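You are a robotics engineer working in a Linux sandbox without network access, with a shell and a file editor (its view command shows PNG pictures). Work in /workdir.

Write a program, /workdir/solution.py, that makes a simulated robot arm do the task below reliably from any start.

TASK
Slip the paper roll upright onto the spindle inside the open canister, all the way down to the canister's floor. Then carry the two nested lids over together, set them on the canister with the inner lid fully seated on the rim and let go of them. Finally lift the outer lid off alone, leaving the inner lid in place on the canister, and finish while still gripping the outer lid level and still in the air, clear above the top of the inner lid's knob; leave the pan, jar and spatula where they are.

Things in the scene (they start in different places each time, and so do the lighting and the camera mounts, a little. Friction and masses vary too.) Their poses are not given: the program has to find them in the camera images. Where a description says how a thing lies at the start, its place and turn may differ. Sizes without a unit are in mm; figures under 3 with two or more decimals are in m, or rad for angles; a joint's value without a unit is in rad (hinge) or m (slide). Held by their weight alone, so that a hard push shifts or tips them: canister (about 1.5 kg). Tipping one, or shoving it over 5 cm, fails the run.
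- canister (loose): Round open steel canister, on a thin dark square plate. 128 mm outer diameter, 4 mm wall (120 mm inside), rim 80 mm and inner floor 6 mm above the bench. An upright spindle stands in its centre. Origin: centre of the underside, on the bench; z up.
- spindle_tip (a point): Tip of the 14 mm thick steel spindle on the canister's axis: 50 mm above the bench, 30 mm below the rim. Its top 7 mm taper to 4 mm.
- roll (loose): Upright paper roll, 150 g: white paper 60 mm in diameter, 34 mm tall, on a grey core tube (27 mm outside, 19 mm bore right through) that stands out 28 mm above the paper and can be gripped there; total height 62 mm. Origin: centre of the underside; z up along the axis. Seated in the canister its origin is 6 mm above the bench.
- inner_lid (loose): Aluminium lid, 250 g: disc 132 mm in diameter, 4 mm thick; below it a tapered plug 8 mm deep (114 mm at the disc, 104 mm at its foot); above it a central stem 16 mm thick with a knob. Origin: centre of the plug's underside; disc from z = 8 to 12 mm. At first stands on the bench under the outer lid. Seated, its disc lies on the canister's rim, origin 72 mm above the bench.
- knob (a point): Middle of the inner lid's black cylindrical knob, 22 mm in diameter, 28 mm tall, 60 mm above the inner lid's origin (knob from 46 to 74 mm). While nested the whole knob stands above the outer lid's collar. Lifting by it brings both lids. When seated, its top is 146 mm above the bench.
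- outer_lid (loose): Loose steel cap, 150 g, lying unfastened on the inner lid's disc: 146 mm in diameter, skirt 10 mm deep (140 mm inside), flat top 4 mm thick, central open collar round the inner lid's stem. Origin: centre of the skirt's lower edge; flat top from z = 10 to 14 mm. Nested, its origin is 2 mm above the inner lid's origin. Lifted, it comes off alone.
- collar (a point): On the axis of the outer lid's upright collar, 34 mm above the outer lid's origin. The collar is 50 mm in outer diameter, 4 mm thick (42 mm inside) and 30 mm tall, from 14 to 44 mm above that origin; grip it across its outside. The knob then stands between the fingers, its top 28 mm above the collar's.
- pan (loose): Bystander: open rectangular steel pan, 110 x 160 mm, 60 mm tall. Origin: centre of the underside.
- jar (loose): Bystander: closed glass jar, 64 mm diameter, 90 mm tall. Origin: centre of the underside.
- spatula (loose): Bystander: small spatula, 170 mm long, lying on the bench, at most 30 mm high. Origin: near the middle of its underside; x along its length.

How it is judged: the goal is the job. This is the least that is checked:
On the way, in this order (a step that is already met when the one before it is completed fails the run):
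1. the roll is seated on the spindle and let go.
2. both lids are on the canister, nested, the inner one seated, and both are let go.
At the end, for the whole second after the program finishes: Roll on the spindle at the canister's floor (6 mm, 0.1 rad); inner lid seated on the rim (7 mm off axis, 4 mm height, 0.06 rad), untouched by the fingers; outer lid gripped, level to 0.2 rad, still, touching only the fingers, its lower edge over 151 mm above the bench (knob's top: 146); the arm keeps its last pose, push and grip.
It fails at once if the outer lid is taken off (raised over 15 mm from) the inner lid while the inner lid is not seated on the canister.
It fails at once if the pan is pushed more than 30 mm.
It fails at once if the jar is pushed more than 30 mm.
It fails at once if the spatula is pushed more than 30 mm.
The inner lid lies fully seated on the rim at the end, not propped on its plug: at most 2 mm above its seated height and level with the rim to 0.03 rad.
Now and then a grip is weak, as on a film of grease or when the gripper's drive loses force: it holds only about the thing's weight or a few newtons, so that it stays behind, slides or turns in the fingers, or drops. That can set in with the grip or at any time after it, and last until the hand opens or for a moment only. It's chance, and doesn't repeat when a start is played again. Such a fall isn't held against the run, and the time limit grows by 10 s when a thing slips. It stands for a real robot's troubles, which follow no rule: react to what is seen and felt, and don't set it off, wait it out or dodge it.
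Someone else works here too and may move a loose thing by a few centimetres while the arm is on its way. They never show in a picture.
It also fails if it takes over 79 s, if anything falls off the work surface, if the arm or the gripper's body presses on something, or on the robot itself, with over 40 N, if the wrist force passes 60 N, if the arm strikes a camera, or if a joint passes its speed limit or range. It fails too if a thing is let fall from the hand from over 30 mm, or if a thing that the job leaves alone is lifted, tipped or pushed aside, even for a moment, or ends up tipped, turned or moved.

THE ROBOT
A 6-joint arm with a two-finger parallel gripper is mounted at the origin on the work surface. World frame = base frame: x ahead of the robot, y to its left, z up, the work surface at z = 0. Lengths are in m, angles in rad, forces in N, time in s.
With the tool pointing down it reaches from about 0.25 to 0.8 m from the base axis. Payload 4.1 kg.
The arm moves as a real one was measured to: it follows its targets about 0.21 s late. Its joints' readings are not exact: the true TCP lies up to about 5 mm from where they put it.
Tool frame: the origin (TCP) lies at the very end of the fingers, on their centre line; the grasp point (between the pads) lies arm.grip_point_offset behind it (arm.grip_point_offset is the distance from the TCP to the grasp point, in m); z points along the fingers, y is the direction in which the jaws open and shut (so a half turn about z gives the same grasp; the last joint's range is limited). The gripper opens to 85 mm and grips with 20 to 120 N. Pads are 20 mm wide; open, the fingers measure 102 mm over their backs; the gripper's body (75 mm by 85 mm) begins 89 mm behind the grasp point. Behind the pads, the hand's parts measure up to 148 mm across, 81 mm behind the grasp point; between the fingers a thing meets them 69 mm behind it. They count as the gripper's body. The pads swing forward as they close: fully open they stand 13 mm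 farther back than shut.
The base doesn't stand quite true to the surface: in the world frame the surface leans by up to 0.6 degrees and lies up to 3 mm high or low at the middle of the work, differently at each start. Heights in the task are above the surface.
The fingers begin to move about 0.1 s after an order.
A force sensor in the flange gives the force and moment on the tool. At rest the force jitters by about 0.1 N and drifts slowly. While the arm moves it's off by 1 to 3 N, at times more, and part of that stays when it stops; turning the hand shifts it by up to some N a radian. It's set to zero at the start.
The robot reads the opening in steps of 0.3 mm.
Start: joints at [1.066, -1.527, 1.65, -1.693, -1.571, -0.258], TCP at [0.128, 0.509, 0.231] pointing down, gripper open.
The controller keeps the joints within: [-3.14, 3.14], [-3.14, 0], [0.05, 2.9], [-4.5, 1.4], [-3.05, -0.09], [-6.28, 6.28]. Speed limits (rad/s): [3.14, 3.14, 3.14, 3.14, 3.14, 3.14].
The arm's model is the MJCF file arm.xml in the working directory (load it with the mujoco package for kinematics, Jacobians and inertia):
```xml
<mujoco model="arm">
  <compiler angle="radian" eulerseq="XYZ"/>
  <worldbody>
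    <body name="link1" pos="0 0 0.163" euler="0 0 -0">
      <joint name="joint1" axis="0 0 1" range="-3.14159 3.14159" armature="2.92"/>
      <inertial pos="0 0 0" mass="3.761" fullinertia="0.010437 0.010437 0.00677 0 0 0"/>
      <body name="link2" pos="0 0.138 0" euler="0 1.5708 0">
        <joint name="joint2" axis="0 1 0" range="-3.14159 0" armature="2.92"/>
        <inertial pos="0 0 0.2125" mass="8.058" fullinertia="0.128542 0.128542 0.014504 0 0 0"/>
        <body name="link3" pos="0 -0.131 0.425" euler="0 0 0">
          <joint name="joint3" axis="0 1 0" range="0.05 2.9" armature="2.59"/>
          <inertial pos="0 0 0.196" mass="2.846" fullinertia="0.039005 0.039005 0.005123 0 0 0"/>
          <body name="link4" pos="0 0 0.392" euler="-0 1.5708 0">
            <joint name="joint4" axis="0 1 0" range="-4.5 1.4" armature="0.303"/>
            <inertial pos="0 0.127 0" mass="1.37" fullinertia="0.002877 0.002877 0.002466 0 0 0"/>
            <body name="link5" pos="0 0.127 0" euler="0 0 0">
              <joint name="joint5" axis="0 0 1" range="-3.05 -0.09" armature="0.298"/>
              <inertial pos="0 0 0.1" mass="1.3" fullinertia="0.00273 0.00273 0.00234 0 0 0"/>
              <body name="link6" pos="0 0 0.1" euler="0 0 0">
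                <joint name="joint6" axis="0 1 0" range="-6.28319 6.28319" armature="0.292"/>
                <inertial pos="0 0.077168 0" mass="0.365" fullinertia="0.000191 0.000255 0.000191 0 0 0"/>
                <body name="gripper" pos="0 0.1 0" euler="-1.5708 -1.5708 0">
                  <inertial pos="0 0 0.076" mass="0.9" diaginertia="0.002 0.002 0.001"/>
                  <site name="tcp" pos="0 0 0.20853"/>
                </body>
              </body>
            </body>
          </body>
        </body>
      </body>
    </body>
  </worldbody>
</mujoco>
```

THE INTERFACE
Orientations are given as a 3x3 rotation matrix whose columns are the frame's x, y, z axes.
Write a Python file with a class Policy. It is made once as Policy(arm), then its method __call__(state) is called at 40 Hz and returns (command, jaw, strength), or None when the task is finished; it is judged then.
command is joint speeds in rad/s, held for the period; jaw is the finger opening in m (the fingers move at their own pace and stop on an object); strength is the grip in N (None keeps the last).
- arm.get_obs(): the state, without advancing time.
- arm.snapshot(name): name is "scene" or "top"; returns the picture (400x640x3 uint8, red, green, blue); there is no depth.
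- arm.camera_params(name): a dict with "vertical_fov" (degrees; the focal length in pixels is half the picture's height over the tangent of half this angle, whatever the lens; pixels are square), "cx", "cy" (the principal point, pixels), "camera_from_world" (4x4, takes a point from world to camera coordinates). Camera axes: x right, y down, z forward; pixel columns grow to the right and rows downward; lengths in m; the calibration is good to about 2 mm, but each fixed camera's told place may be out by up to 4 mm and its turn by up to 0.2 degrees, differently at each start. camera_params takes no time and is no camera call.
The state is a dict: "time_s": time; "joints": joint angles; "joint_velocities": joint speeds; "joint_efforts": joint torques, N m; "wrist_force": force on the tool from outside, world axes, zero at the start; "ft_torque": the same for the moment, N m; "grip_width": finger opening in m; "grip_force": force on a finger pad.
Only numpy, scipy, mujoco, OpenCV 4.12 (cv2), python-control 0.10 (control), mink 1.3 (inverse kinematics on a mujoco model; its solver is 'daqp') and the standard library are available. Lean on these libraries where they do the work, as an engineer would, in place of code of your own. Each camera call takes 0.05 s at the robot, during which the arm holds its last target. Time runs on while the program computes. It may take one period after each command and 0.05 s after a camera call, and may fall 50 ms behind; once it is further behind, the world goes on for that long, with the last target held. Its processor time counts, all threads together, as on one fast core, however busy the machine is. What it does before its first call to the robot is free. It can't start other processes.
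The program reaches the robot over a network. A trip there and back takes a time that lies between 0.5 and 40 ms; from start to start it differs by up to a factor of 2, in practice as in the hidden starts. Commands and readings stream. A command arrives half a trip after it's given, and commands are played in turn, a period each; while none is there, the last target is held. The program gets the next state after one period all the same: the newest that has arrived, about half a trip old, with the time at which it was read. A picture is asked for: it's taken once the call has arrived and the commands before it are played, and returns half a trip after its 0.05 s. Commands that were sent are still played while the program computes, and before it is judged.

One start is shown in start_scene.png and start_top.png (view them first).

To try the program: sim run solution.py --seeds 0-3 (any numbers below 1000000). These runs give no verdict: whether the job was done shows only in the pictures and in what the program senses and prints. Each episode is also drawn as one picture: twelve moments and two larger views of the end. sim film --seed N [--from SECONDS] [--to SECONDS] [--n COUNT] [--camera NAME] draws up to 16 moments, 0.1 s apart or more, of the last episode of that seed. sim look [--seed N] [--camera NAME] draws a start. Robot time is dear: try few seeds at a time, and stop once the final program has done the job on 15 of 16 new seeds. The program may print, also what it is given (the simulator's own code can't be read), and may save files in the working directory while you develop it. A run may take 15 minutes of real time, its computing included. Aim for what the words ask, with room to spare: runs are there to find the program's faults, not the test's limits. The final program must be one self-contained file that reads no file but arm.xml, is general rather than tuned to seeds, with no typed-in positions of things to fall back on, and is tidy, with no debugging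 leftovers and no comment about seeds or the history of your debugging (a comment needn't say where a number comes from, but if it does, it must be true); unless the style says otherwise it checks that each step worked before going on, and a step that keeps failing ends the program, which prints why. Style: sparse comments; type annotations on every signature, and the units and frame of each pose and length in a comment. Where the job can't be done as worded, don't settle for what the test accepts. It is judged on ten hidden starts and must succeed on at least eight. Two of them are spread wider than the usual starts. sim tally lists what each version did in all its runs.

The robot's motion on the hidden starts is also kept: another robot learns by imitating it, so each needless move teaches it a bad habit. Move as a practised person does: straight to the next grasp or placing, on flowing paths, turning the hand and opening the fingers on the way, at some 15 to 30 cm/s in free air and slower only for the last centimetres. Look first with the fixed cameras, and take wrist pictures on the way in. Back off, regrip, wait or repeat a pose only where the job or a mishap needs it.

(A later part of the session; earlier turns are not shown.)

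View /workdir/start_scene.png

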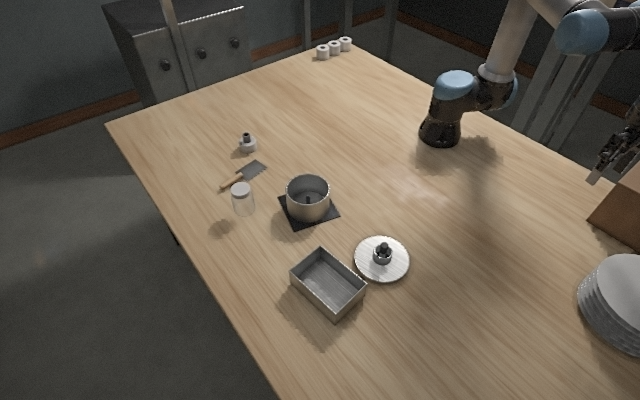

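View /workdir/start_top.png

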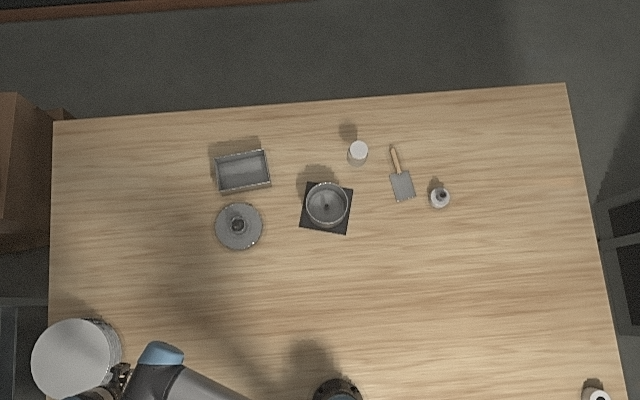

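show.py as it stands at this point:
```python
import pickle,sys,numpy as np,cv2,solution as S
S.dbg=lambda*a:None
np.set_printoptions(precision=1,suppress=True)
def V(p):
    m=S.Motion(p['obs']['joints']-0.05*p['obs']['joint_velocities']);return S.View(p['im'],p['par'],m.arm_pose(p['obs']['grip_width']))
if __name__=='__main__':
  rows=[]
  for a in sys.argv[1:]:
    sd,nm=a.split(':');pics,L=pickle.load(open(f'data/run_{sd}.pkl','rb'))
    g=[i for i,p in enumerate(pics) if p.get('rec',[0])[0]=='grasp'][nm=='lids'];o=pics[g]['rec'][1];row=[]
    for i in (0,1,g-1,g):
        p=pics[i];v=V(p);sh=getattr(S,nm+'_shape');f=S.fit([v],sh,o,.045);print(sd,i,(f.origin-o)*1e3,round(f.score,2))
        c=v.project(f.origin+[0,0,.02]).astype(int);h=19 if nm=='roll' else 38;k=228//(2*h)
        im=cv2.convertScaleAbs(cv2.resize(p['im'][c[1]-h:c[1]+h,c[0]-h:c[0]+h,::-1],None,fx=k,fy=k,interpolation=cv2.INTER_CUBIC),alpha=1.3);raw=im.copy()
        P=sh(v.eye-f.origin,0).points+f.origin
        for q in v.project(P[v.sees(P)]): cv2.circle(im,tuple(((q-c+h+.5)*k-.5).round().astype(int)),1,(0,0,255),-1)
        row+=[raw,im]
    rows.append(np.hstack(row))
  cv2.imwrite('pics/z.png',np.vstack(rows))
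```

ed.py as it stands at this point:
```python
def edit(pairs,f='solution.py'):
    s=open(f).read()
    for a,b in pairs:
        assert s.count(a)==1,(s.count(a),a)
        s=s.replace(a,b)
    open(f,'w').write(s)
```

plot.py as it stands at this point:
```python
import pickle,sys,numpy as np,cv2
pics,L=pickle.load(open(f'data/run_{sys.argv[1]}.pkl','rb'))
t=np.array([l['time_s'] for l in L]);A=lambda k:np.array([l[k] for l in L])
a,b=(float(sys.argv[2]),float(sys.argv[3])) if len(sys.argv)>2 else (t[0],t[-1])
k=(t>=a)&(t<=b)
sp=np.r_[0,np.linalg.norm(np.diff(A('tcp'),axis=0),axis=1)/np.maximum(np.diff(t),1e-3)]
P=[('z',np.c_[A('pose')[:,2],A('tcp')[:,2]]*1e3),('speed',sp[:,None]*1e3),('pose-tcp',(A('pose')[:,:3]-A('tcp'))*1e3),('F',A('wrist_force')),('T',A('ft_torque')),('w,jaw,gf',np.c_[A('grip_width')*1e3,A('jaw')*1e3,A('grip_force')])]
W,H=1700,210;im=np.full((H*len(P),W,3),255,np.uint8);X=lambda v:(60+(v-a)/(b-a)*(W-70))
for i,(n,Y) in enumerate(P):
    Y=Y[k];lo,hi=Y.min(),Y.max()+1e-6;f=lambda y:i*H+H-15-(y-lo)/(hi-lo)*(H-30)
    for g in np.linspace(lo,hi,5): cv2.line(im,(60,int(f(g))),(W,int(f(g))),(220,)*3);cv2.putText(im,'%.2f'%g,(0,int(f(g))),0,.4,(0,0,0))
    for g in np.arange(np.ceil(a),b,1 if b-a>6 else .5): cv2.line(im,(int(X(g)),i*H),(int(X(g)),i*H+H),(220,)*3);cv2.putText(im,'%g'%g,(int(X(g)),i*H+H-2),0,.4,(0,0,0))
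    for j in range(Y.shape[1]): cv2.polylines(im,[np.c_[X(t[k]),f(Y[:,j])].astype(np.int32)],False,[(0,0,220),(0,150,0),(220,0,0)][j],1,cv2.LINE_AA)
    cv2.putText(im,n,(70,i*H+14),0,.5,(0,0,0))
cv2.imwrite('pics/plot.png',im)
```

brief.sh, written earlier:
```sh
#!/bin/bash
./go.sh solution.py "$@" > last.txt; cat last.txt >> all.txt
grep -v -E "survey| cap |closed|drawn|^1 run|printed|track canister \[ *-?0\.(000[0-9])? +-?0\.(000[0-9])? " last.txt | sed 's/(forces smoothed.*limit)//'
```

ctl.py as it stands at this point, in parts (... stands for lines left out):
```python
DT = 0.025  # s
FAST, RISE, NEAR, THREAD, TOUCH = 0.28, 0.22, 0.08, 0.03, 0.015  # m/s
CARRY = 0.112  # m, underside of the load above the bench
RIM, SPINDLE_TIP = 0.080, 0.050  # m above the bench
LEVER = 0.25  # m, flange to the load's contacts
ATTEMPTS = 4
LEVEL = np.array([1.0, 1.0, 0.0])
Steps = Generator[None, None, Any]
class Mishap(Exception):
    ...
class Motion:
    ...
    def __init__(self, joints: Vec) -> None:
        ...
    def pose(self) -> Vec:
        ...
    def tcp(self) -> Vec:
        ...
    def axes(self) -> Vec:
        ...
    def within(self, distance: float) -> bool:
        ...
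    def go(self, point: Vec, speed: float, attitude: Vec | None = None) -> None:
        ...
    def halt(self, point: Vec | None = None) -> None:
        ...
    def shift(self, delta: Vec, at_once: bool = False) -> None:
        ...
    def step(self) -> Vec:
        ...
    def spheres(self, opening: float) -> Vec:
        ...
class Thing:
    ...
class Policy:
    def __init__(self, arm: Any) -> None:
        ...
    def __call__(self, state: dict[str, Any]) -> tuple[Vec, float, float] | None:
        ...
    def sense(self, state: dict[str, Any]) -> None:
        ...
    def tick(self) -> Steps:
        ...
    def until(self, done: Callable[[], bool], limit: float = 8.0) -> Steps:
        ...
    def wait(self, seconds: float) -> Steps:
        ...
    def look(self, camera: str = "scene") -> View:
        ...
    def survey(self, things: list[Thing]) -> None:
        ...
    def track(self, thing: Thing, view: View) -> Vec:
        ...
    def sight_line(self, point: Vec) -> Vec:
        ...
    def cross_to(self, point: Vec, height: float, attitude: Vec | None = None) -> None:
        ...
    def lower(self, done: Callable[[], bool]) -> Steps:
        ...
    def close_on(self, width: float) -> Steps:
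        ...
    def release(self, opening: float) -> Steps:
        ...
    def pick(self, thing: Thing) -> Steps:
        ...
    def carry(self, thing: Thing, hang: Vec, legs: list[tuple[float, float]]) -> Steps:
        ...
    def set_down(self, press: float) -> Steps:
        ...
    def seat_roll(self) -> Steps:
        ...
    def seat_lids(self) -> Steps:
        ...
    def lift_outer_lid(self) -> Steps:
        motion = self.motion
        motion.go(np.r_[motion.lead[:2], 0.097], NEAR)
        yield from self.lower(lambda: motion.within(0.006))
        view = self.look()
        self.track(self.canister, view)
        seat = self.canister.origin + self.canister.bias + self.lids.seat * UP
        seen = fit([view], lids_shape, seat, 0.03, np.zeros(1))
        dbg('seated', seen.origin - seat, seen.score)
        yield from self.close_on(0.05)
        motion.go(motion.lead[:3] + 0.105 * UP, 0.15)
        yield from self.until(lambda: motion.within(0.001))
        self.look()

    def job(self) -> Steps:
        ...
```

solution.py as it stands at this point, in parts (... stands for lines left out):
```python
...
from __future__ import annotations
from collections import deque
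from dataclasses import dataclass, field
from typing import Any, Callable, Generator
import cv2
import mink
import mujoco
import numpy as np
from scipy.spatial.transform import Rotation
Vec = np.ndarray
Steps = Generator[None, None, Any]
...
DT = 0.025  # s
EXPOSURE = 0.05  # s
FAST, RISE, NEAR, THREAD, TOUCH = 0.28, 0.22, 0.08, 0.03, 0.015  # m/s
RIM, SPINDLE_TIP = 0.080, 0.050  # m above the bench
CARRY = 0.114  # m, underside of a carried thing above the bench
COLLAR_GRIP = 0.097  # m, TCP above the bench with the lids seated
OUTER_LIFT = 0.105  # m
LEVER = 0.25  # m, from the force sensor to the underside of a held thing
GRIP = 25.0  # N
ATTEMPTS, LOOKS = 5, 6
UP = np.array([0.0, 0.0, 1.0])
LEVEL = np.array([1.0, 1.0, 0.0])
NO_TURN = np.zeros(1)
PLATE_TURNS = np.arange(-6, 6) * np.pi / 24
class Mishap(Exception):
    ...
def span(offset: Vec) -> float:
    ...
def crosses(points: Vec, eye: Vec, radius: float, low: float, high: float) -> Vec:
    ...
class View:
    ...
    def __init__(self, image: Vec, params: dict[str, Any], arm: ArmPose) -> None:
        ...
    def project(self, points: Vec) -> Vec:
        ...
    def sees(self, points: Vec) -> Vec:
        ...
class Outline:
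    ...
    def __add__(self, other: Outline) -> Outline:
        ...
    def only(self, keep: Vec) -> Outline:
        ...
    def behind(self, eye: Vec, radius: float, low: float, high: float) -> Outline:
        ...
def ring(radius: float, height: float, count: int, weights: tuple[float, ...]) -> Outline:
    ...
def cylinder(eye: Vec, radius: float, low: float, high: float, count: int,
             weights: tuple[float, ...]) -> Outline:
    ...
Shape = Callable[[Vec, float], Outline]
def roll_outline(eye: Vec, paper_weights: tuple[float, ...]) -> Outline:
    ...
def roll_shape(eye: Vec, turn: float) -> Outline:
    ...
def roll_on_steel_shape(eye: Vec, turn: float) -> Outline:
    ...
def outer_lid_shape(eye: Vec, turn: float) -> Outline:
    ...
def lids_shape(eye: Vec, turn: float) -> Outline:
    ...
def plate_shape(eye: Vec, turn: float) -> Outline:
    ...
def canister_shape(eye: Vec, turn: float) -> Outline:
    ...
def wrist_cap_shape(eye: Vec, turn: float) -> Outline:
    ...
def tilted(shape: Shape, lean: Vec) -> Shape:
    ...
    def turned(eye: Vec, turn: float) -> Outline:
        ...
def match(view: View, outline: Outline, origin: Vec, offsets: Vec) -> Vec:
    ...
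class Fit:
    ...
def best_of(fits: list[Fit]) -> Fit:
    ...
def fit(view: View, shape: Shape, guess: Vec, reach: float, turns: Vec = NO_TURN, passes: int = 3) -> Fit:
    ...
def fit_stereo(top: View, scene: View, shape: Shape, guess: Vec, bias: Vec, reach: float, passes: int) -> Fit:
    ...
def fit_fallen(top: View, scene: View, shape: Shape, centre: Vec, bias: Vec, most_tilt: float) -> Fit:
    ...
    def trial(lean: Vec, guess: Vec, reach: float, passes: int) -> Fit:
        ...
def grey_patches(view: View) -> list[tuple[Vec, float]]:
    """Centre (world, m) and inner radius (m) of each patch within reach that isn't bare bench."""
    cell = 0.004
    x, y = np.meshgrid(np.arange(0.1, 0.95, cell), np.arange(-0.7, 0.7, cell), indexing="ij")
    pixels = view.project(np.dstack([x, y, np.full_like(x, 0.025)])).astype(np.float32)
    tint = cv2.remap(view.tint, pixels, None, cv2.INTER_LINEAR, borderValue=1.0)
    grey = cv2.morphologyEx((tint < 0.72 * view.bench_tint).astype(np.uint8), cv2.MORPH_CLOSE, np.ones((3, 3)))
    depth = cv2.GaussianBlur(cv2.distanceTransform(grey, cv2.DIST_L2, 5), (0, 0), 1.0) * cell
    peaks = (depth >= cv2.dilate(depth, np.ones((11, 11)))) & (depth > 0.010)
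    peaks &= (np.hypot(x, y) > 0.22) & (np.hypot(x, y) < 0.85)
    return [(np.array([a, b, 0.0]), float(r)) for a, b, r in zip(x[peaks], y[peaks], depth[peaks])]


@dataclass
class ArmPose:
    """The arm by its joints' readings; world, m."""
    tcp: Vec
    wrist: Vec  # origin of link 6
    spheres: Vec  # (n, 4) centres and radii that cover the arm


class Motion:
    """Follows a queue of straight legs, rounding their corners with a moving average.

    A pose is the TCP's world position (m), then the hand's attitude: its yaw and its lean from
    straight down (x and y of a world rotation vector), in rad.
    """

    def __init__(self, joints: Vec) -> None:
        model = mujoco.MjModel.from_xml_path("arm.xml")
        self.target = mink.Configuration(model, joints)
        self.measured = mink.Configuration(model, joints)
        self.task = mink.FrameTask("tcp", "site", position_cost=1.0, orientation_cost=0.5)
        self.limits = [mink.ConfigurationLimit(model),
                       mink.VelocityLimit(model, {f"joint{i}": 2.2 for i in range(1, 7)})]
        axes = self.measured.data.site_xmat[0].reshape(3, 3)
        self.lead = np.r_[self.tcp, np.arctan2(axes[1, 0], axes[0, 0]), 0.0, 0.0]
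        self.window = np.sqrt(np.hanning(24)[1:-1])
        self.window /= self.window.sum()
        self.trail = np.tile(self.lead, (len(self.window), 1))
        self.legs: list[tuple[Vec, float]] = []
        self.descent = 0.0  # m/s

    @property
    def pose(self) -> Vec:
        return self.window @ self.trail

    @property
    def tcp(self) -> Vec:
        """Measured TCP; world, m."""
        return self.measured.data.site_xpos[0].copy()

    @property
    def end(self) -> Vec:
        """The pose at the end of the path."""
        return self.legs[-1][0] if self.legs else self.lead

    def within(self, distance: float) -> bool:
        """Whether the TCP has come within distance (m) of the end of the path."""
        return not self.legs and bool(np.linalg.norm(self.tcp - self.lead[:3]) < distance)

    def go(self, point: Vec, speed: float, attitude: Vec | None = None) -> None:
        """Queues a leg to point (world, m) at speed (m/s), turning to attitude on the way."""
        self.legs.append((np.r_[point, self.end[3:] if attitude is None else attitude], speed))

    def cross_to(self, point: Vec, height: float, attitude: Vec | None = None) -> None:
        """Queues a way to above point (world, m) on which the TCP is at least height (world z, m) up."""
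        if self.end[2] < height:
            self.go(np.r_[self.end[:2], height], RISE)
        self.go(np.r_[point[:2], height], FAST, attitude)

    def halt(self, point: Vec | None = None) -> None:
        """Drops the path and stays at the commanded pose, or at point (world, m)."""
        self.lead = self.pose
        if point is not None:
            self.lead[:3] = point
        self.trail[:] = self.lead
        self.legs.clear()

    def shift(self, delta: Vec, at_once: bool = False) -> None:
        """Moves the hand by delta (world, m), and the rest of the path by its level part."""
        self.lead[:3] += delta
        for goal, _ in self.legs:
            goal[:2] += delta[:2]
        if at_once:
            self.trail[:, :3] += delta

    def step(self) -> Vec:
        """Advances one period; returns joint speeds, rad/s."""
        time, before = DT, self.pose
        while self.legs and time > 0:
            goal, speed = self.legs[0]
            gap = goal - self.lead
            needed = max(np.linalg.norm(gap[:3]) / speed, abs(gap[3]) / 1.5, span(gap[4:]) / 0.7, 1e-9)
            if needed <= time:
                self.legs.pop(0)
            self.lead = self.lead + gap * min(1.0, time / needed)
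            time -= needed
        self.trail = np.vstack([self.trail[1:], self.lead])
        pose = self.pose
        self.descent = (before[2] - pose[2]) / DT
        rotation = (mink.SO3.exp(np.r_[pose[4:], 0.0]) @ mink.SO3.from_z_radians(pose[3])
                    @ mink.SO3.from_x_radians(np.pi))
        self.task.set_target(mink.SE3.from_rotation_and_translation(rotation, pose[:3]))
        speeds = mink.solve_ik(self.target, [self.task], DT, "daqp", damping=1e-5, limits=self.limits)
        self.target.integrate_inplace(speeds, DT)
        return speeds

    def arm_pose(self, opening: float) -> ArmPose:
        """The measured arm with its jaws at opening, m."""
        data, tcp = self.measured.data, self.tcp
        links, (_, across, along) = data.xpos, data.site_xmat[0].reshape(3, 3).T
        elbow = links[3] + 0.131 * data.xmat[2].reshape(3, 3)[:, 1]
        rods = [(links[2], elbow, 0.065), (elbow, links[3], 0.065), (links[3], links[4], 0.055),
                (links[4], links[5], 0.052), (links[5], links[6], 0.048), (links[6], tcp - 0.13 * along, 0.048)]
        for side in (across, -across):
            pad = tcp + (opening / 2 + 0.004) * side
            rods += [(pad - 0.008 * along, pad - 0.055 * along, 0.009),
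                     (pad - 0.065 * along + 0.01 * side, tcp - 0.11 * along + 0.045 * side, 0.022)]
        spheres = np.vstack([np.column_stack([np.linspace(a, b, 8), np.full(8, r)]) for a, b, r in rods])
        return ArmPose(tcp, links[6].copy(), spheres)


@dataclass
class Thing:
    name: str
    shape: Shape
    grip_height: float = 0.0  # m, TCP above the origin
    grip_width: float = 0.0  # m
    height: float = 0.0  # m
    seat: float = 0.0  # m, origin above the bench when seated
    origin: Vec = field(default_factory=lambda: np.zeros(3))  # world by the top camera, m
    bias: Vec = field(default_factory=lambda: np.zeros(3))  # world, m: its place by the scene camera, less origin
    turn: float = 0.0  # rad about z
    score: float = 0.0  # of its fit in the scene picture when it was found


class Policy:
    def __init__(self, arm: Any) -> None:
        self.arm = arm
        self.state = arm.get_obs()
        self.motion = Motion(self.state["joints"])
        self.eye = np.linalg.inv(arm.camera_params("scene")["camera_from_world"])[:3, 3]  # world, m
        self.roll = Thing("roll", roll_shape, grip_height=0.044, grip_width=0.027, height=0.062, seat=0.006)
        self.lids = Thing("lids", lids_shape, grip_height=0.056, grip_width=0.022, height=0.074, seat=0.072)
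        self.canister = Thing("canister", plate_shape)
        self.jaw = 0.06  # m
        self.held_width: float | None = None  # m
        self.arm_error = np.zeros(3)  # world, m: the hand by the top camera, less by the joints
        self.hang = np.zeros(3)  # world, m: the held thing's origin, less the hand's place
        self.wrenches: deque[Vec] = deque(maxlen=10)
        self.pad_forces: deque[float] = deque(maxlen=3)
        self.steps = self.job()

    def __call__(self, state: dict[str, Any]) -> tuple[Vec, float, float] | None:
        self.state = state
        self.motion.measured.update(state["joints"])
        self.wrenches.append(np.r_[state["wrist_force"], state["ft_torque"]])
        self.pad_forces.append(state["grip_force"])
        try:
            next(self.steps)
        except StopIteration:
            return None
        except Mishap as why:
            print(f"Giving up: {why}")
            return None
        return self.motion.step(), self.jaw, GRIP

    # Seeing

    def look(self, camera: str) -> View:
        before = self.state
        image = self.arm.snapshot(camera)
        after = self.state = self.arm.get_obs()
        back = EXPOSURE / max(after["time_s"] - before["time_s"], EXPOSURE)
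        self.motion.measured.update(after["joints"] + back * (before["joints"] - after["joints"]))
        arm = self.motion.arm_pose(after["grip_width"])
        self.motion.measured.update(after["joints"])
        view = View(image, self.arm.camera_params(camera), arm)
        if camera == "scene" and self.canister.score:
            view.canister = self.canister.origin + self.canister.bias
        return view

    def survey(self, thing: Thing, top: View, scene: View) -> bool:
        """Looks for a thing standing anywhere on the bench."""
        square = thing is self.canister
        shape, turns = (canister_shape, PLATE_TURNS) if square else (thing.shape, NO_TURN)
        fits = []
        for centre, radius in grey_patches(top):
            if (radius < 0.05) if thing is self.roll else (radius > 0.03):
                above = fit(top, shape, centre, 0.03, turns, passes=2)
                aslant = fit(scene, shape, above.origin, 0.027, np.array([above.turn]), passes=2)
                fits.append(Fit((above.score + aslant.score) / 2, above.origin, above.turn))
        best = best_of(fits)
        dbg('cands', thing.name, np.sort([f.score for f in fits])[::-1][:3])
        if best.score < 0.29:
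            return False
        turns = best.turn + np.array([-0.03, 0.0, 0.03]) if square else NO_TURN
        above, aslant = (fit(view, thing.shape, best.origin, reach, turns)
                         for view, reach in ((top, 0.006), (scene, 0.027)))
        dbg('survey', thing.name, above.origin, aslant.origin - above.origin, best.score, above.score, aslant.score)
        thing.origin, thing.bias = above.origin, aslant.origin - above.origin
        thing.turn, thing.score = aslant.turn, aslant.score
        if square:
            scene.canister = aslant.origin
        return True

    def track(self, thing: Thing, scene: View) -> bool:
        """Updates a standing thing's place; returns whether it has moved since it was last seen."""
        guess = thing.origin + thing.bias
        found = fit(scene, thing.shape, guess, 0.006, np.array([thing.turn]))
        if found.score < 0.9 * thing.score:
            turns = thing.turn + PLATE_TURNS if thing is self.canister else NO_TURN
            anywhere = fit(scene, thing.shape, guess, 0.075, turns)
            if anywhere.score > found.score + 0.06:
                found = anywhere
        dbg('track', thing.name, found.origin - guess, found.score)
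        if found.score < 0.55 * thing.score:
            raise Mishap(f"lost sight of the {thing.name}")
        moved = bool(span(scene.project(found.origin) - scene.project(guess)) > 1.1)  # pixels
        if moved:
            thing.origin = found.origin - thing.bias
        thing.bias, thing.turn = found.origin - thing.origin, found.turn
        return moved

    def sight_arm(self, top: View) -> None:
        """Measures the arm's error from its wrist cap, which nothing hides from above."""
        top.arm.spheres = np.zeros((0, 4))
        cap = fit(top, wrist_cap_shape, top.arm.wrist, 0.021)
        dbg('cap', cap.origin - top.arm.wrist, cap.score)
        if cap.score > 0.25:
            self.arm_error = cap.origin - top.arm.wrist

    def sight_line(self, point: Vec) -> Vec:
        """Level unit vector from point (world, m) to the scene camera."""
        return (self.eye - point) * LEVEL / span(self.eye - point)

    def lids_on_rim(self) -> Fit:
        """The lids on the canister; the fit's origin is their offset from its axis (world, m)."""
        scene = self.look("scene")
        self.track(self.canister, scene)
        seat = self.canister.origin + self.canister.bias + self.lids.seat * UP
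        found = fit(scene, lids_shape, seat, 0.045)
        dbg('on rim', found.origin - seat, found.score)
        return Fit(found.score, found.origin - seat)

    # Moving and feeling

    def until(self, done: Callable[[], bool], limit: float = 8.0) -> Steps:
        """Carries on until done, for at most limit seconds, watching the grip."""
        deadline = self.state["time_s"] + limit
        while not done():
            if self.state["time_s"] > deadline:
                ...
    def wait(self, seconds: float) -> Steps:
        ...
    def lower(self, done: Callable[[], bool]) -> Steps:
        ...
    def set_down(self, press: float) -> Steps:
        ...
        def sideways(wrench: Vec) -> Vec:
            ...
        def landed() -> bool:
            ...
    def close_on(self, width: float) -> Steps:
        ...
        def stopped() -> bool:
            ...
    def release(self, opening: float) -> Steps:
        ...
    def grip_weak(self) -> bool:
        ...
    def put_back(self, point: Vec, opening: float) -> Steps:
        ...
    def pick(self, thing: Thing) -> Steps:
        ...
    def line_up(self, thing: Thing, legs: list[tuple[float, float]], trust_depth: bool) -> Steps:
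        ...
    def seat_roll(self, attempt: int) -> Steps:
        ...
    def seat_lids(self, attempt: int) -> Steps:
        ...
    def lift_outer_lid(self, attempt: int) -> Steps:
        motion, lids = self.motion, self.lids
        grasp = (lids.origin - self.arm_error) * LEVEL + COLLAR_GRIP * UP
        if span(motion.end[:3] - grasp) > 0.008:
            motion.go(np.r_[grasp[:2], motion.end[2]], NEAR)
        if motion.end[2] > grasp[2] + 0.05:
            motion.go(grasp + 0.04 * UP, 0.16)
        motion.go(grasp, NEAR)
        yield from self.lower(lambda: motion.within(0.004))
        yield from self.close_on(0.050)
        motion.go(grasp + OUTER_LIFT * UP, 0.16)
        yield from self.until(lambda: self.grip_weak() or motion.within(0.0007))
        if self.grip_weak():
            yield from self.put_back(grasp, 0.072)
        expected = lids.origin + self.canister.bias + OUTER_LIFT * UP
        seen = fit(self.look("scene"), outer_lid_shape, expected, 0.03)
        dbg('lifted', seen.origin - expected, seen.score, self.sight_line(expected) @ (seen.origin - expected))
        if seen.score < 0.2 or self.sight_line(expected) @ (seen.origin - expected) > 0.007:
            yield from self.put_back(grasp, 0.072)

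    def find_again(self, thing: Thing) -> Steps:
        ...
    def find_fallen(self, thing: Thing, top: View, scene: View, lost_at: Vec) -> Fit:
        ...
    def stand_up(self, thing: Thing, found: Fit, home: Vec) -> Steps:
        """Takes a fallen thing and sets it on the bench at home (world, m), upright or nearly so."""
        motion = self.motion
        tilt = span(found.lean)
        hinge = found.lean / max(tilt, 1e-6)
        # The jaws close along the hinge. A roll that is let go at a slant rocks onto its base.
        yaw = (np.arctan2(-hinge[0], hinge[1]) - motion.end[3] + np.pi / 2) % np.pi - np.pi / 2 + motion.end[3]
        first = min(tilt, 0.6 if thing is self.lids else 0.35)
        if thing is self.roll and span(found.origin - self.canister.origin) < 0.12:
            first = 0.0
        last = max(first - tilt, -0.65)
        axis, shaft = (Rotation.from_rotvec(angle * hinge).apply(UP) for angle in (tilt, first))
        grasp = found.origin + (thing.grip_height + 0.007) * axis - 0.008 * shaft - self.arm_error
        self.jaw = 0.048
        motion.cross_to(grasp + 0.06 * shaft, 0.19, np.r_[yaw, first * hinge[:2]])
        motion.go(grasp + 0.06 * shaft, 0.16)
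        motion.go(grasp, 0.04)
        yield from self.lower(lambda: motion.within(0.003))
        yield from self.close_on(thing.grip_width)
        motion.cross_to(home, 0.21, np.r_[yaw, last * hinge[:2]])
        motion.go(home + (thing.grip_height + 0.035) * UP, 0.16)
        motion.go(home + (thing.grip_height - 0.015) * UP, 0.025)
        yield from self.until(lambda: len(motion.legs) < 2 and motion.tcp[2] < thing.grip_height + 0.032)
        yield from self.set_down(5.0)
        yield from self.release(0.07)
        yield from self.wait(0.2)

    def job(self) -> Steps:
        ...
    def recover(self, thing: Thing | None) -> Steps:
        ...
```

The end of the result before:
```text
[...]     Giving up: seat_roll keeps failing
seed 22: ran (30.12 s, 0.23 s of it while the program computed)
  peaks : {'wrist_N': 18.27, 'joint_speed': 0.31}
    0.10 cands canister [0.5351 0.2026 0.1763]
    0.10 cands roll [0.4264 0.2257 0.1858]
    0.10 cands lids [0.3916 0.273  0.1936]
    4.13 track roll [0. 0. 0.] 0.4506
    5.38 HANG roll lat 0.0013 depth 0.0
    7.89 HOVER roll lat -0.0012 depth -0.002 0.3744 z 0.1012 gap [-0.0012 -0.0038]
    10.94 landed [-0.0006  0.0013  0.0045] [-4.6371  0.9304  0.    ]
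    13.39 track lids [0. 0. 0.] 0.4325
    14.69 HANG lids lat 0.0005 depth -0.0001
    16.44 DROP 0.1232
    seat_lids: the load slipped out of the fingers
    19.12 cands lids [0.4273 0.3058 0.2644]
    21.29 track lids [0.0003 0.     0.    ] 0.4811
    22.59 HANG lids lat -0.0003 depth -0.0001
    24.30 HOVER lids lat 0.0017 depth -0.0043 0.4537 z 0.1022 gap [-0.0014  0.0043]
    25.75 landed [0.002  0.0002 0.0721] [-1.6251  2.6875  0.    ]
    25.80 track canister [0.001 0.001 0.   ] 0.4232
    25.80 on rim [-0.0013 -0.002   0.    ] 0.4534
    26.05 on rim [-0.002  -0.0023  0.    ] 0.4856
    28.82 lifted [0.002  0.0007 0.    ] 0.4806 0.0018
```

```bash
cd /workdir; cat > pair.py <<'E'
import pickle,sys,numpy as np,cv2,solution as S
from show import V
R=[]
for a in sys.argv[1:]:
    sd,t,x,y=a.split(':');pics,L=pickle.load(open(f'data/run_{sd}.pkl','rb'));r=[]
    for n in ('top','scene'):
        p=min([p for p in pics if p['name']==n],key=lambda p:abs(p['obs']['time_s']-float(t)));c=V(p).project(np.array([float(x),float(y),.04]))
        r.append(cv2.convertScaleAbs(cv2.resize(cv2.getRectSubPix(p['im'][...,::-1].copy(),(140,100),tuple(c)),None,fx=5,fy=5,interpolation=cv2.INTER_CUBIC),alpha=1.3))
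    R.append(np.hstack(r))
cv2.imwrite('pics/z.png',np.vstack(R))
E
grep "survey canister" all.txt | tail -3; python pair.py 21:9.3:0.47:-0.05 22:19.1:0.56:0.0; sim film --seed 21 --from 12 --to 14.5 --n 8; sim film --seed 22 --from 16.4 --to 17.6 --n 12
```

View /workdir/pics/z.png

```text
    0.10 survey canister [ 0.5887 -0.0683  0.    ] [-0.0033  0.002   0.    ] 0.5453 0.6092 0.6054
    0.10 survey canister [ 0.469 -0.056  0.   ] [-0.007 -0.006  0.   ] 0.5788 0.5864 0.6133
    0.10 survey canister [0.5463 0.002  0.    ] [0.0003 0.006  0.    ] 0.5351 0.6265 0.4733
picture: /workdir/pics/part_0_21.png
picture: /workdir/pics/part_1_22.png
```

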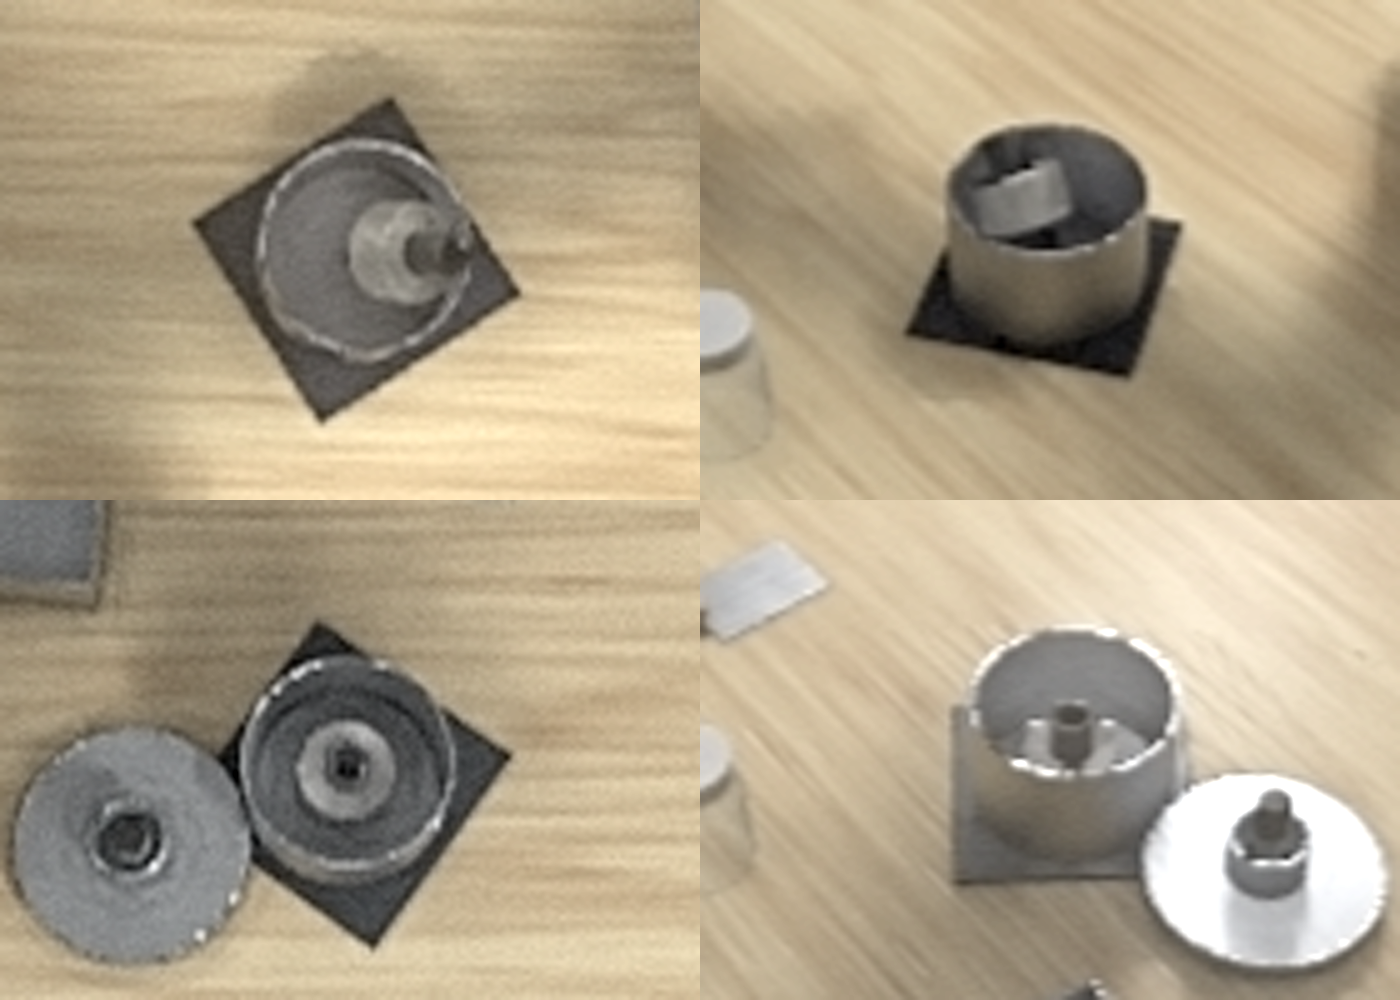

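```bash
cd /workdir; python - <<'E'
from ed import edit
edit([
('''        if thing is self.roll and span(found.origin - self.canister.origin) < 0.12:
            first = 0.0
''','''        walled = thing is self.roll and span(found.origin - self.canister.origin) < 0.05
        if walled:
            first = 0.0
'''),
('''- 0.008 * shaft - self.arm_error
        self.jaw = 0.048
''','''- 0.007 * shaft
        if walled:
            outward = (grasp - self.canister.origin) * LEVEL
            grasp -= outward * max(0.0, 1 - 0.036 / span(outward)) - 0.003 * UP
        grasp -= self.arm_error
        self.jaw = 0.042 if walled else 0.055
'''),
('''        expected = lids.origin + self.canister.bias + OUTER_LIFT * UP
        seen = fit(self.look("scene"), outer_lid_shape, expected, 0.03)
        dbg('lifted', seen.origin - expected, seen.score, self.sight_line(expected) @ (seen.origin - expected))
        if seen.score < 0.2 or self.sight_line(expected) @ (seen.origin - expected) > 0.007:
            yield from self.put_back(grasp, 0.072)
''','''        first = self.outer_lid_sag()
        yield from self.wait(0.3)
        second = self.outer_lid_sag()
        if self.grip_weak() or second > 0.012 or second - first > 0.0015:
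            yield from self.put_back(grasp, 0.072)
'''),
('''    # Moving and feeling
''','''    def outer_lid_sag(self) -> float:
        """How far the lifted outer lid has slid down the fingers, m."""
        scene = self.look("scene")
        expected = self.lids.origin + self.canister.bias + (scene.arm.tcp[2] - COLLAR_GRIP) * UP
        seen = fit(scene, outer_lid_shape, expected, 0.03)
        slope = (self.eye - expected)[2] / span(self.eye - expected)
        dbg('lifted', seen.origin - expected, seen.score, self.sight_line(expected) @ (seen.origin - expected) * slope)
        return float(self.sight_line(expected) @ (seen.origin - expected) * slope) if seen.score > 0.2 else np.inf

    # Moving and feeling
'''),
("motion.within(0.0007))\n        if self.grip_weak","motion.within(0.001))\n        if self.grip_weak"),
])
E
sed -i 's/survey| cap /survey|cands| cap /' brief.sh
for c in "0.025 0.085 21" "0.025 0.13 23" "0.0195 0.09 24"; do set -- $c; echo "_W,_D=$1,$2" > dp.py; EXTRA="dp.py drop.py" ./brief.sh $3; done
```

```text
seed 21: ran (41.51 s, 1.39 s of it while the program computed)
  peaks : {'wrist_N': 19.25, 'joint_speed': 0.31}
    4.00 track roll [-0.0003  0.      0.    ] 0.4698
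    5.25 HANG roll lat -0.0025 depth 0.0
    6.72 DROP 0.0791
    7.23 HOVER roll lat 0.0015 depth -0.0136 0.1162 z 0.1018 gap [ 0.0009 -0.0042]
    seat_roll: the load slipped out of the fingers
    9.33 fallen [Fit(score=0.2504948253062664, origin=array([ 0.6921, -0.0942,  0.081 ]), turn=0.0, lean=array([-0.9163,  1.5708,  0.    ])), Fit(score=0.238047107763591, origin=array([ 0.6647, -0.302 , -0.0135]), turn=0.0, lean=array([ 0.7854, -1.1781,  0.    ])), Fit(score=0.46516972325495, origin=array([ 0.4703, -0.0696,  0.0405]), turn=0.0, lean=array([ 0.6545, -0.1309,  0.    ]))]
    18.25 landed [ 0.0368 -0.2069 -0.001 ] [-5.2563 -7.6744  0.    ]
    22.95 track roll [ 0.0003 -0.0003  0.    ] 0.4703
    24.20 HANG roll lat -0.001 depth 0.0
    26.18 HOVER roll lat -0.0013 depth -0.002 0.4095 z 0.1018 gap [ 0.001  -0.0042]
    29.16 landed [-0.0007  0.0013  0.0057] [-2.1751  0.8307  0.    ]
    31.83 track lids [-0.0003  0.      0.    ] 0.5018
    33.13 HANG lids lat 0.0015 depth -0.0002
    35.78 HOVER lids lat -0.0038 depth 0.0084 0.4619 z 0.1024 gap [-0.0004  0.0046]
    36.76 landed [-0.0038  0.0014  0.0794] [-1.1443  3.0152  0.    ]
    36.81 on rim [-0.0017 -0.0023  0.    ] 0.4524
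    37.06 on rim [-0.002  -0.0027  0.    ] 0.4627
    39.86 lifted [0.0017 0.001  0.    ] 0.462 0.0014
    40.21 lifted [0.0013 0.0007 0.    ] 0.4607 0.001
seed 23: ran (42.38 s, 1.37 s of it while the program computed)
  peaks : {'wrist_N': 19.87, 'joint_speed': 0.25}; upsets: ['roll was moved 27 mm at 1.5 s']
    2.45 track roll [0.021  0.0173 0.    ] 0.3882
    3.10 track roll [ 0.     -0.0003  0.    ] 0.4116
    4.23 HANG roll lat 0.0003 depth -0.0001
    5.66 DROP 0.1272
    seat_roll: the load slipped out of the fingers
    8.66 track canister [ 0.002  -0.0017  0.    ] 0.3745
    8.66 fallen [Fit(score=0.19128381492911145, origin=array([ 0.7152, -0.1339,  0.076 ]), turn=0.0, lean=array([-0.589 ,  1.5053,  0.    ])), Fit(score=0.2701192594284862, origin=array([ 0.6574, -0.3025, -0.005 ]), turn=0.0, lean=array([ 0.8508, -0.1963,  0.    ])), Fit(score=0.4300606773085359, origin=array([0.5895, 0.1072, 0.031 ]), turn=0.0, lean=array([-1.1126, -1.1781,  0.    ]))]
    19.00 landed [-0.2053  0.1491  0.0062] [-5.4187  3.8036  0.    ]
    22.23 track canister [-0.002   0.0017  0.    ] 0.4538
    24.32 track roll [-0.001  0.     0.   ] 0.4223
    25.57 HANG roll lat -0.0017 depth -0.0001
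    27.52 HOVER roll lat 0.0022 depth 0.0009 0.368 z 0.1023 gap [-0.004   0.0028]
    30.15 landed [ 0.0016 -0.0015  0.011 ] [-5.3833  0.9034  0.    ]
    32.65 track lids [ 0.0003 -0.0007  0.    ] 0.4491
    33.96 HANG lids lat -0.0033 depth 0.0
    36.43 HOVER lids lat 0.0033 depth 0.0029 0.4165 z 0.1028 gap [-0.0016 -0.0048]
    37.66 landed [ 0.002  -0.0027  0.0756] [-3.0616 -0.8838  0.    ]
    37.71 on rim [0. 0. 0.] 0.392
    37.96 on rim [ 0.0003 -0.0003  0.    ] 0.4051
    40.73 lifted [ 0.     -0.0003  0.    ] 0.4226 -0.0003
    41.08 lifted [ 0.     -0.0003  0.    ] 0.4199 -0.0003
seed 24: ran (40.48 s, 1.13 s of it while the program computed)
  peaks : {'wrist_N': 19.07, 'joint_speed': 0.24}; upsets: ['roll was moved 35 mm at 1.8 s']
    2.65 track roll [-0.0317 -0.0143  0.    ] 0.4307
    3.35 track roll [0.0003 0.     0.    ] 0.4248
    4.46 HANG roll lat 0.0011 depth -0.0001
    seat_roll: the grip was too weak
    5.23 track roll [-0.0003 -0.0003  0.    ] 0.4139
    5.33 track roll [0. 0. 0.] 0.4158
    5.81 HANG roll lat 0.0011 depth -0.0003
    8.11 HOVER roll lat -0.0035 depth 0.0008 0.4594 z 0.1027 gap [-0.0003  0.0052]
    11.23 landed [-0.0031  0.0018  0.0036] [-2.7267  0.1207  0.    ]
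    13.16 track lids [0. 0. 0.] 0.4823
    14.46 HANG lids lat -0.0011 depth 0.0
    15.83 DROP 0.085
    16.36 HOVER lids lat 0.0006 depth 0.0174 0.3914 z 0.1027 gap [-0.0033 -0.003 ]
    seat_lids: the load slipped out of the fingers
    18.52 fallen [Fit(score=0.41339932692521525, origin=array([ 0.5192, -0.0939,  0.0715]), turn=0.0, lean=array([-0.1667,  0.1   ,  0.    ])), Fit(score=0.4136179631288937, origin=array([ 0.519 , -0.0941,  0.071 ]), turn=0.0, lean=array([-0.1667,  0.1   ,  0.    ]))]
    26.80 landed [-0.1496 -0.1165 -0.0053] [ 0.2289  1.1183 -0.    ]
    30.95 track lids [-0.0007  0.      0.    ] 0.4765
    32.25 HANG lids lat -0.0009 depth 0.0
    34.15 HOVER lids lat 0.0001 depth 0.0072 0.4444 z 0.1024 gap [-0.0037 -0.0029]
    35.75 landed [-0.0028 -0.0036  0.0735] [-0.1936  1.3763  0.    ]
    35.80 on rim [0.0003 0.     0.    ] 0.4559
    36.05 on rim [ 0.     -0.0007  0.    ] 0.4683
    38.77 lifted [0.0023 0.0013 0.    ] 0.4157 0.0019
    39.13 lifted [0.002  0.0017 0.    ] 0.4232 0.002
```

```bash
cd /workdir; cat > tilt.py <<'E'
import pickle,glob,numpy as np,solution as S,time
from show import V
np.set_printoptions(precision=3,suppress=True)
for sd in [1,2,3,7,8]+list(range(9,17))+[20,21,22,23,24]:
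    pics,L=pickle.load(open(f'data/run_{sd}.pkl','rb'))
    i=[i for i,p in enumerate(pics) if p.get('rec',[0])[0]=='lids'][-1];c=pics[i]['rec'][2];o=[]
    for j in (i+1,i+2):
        v=V(pics[j]);f=S.fit(v,S.lids_shape,c+.072*S.UP,.012);t=time.process_time()
        ls=.015*np.mgrid[-5:6,-5:6,0:1].reshape(3,-1).T
        sc=np.array([S.fit(v,S.tilted(S.lids_shape,l),f.origin,.006,passes=2).score for l in ls]);o+=[ls[sc.argmax()][:2],'%.3f'%(sc.max()-sc[60])]
    print(sd,*o,time.process_time()-t)
E
python tilt.py; python plot.py 16; python pair.py 23:8.6:0.59:0.07 24:18.5:0.52:-0.09
```

View /workdir/pics/plot.png

View /workdir/pics/z.png

```text
1 [-0.015 -0.015] 0.002 [ 0.045 -0.015] 0.006 0.11774967000000003
2 [ 0.045 -0.03 ] 0.005 [0.03 0.  ] 0.001 0.12287303500000002
3 [0.045 0.   ] 0.000 [ 0.03 -0.03] 0.001 0.12037735300000008
7 [ 0.015 -0.03 ] 0.004 [0.03 0.  ] 0.003 0.119463702
8 [0. 0.] 0.000 [0. 0.] 0.000 0.11998188199999982
9 [0.045 0.03 ] 0.004 [ 0.015 -0.015] 0.001 0.11715498099999966
10 [ 0.    -0.015] 0.001 [0.015 0.   ] 0.000 0.11617898999999987
11 [0.015 0.015] 0.001 [ 0.   -0.03] 0.000 0.11948117199999997
12 [ 0.045 -0.03 ] 0.013 [ 0.03 -0.03] 0.006 0.11931465199999991
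13 [ 0.045 -0.015] 0.005 [0.03 0.  ] 0.003 0.11735497000000006
14 [ 0.    -0.015] 0.000 [ 0.015 -0.015] 0.002 0.11525985900000002
15 [0.045 0.   ] 0.004 [0.015 0.   ] 0.006 0.11736208100000045
16 [0. 0.] 0.000 [0.03  0.015] 0.003 0.11648332900000025
20 [ 0.    -0.015] 0.002 [0. 0.] 0.000 0.11756887999999943
21 [0.045 0.015] 0.003 [0.015 0.   ] 0.001 0.11505416899999954
22 [0.045 0.045] 0.022 [0.03 0.03] 0.004 0.11640239900000005
23 [ 0.    -0.015] 0.001 [0. 0.] 0.000 0.11677389000000016
24 [0.03  0.015] 0.005 [0.03 0.  ] 0.004 0.11808258099999946
```

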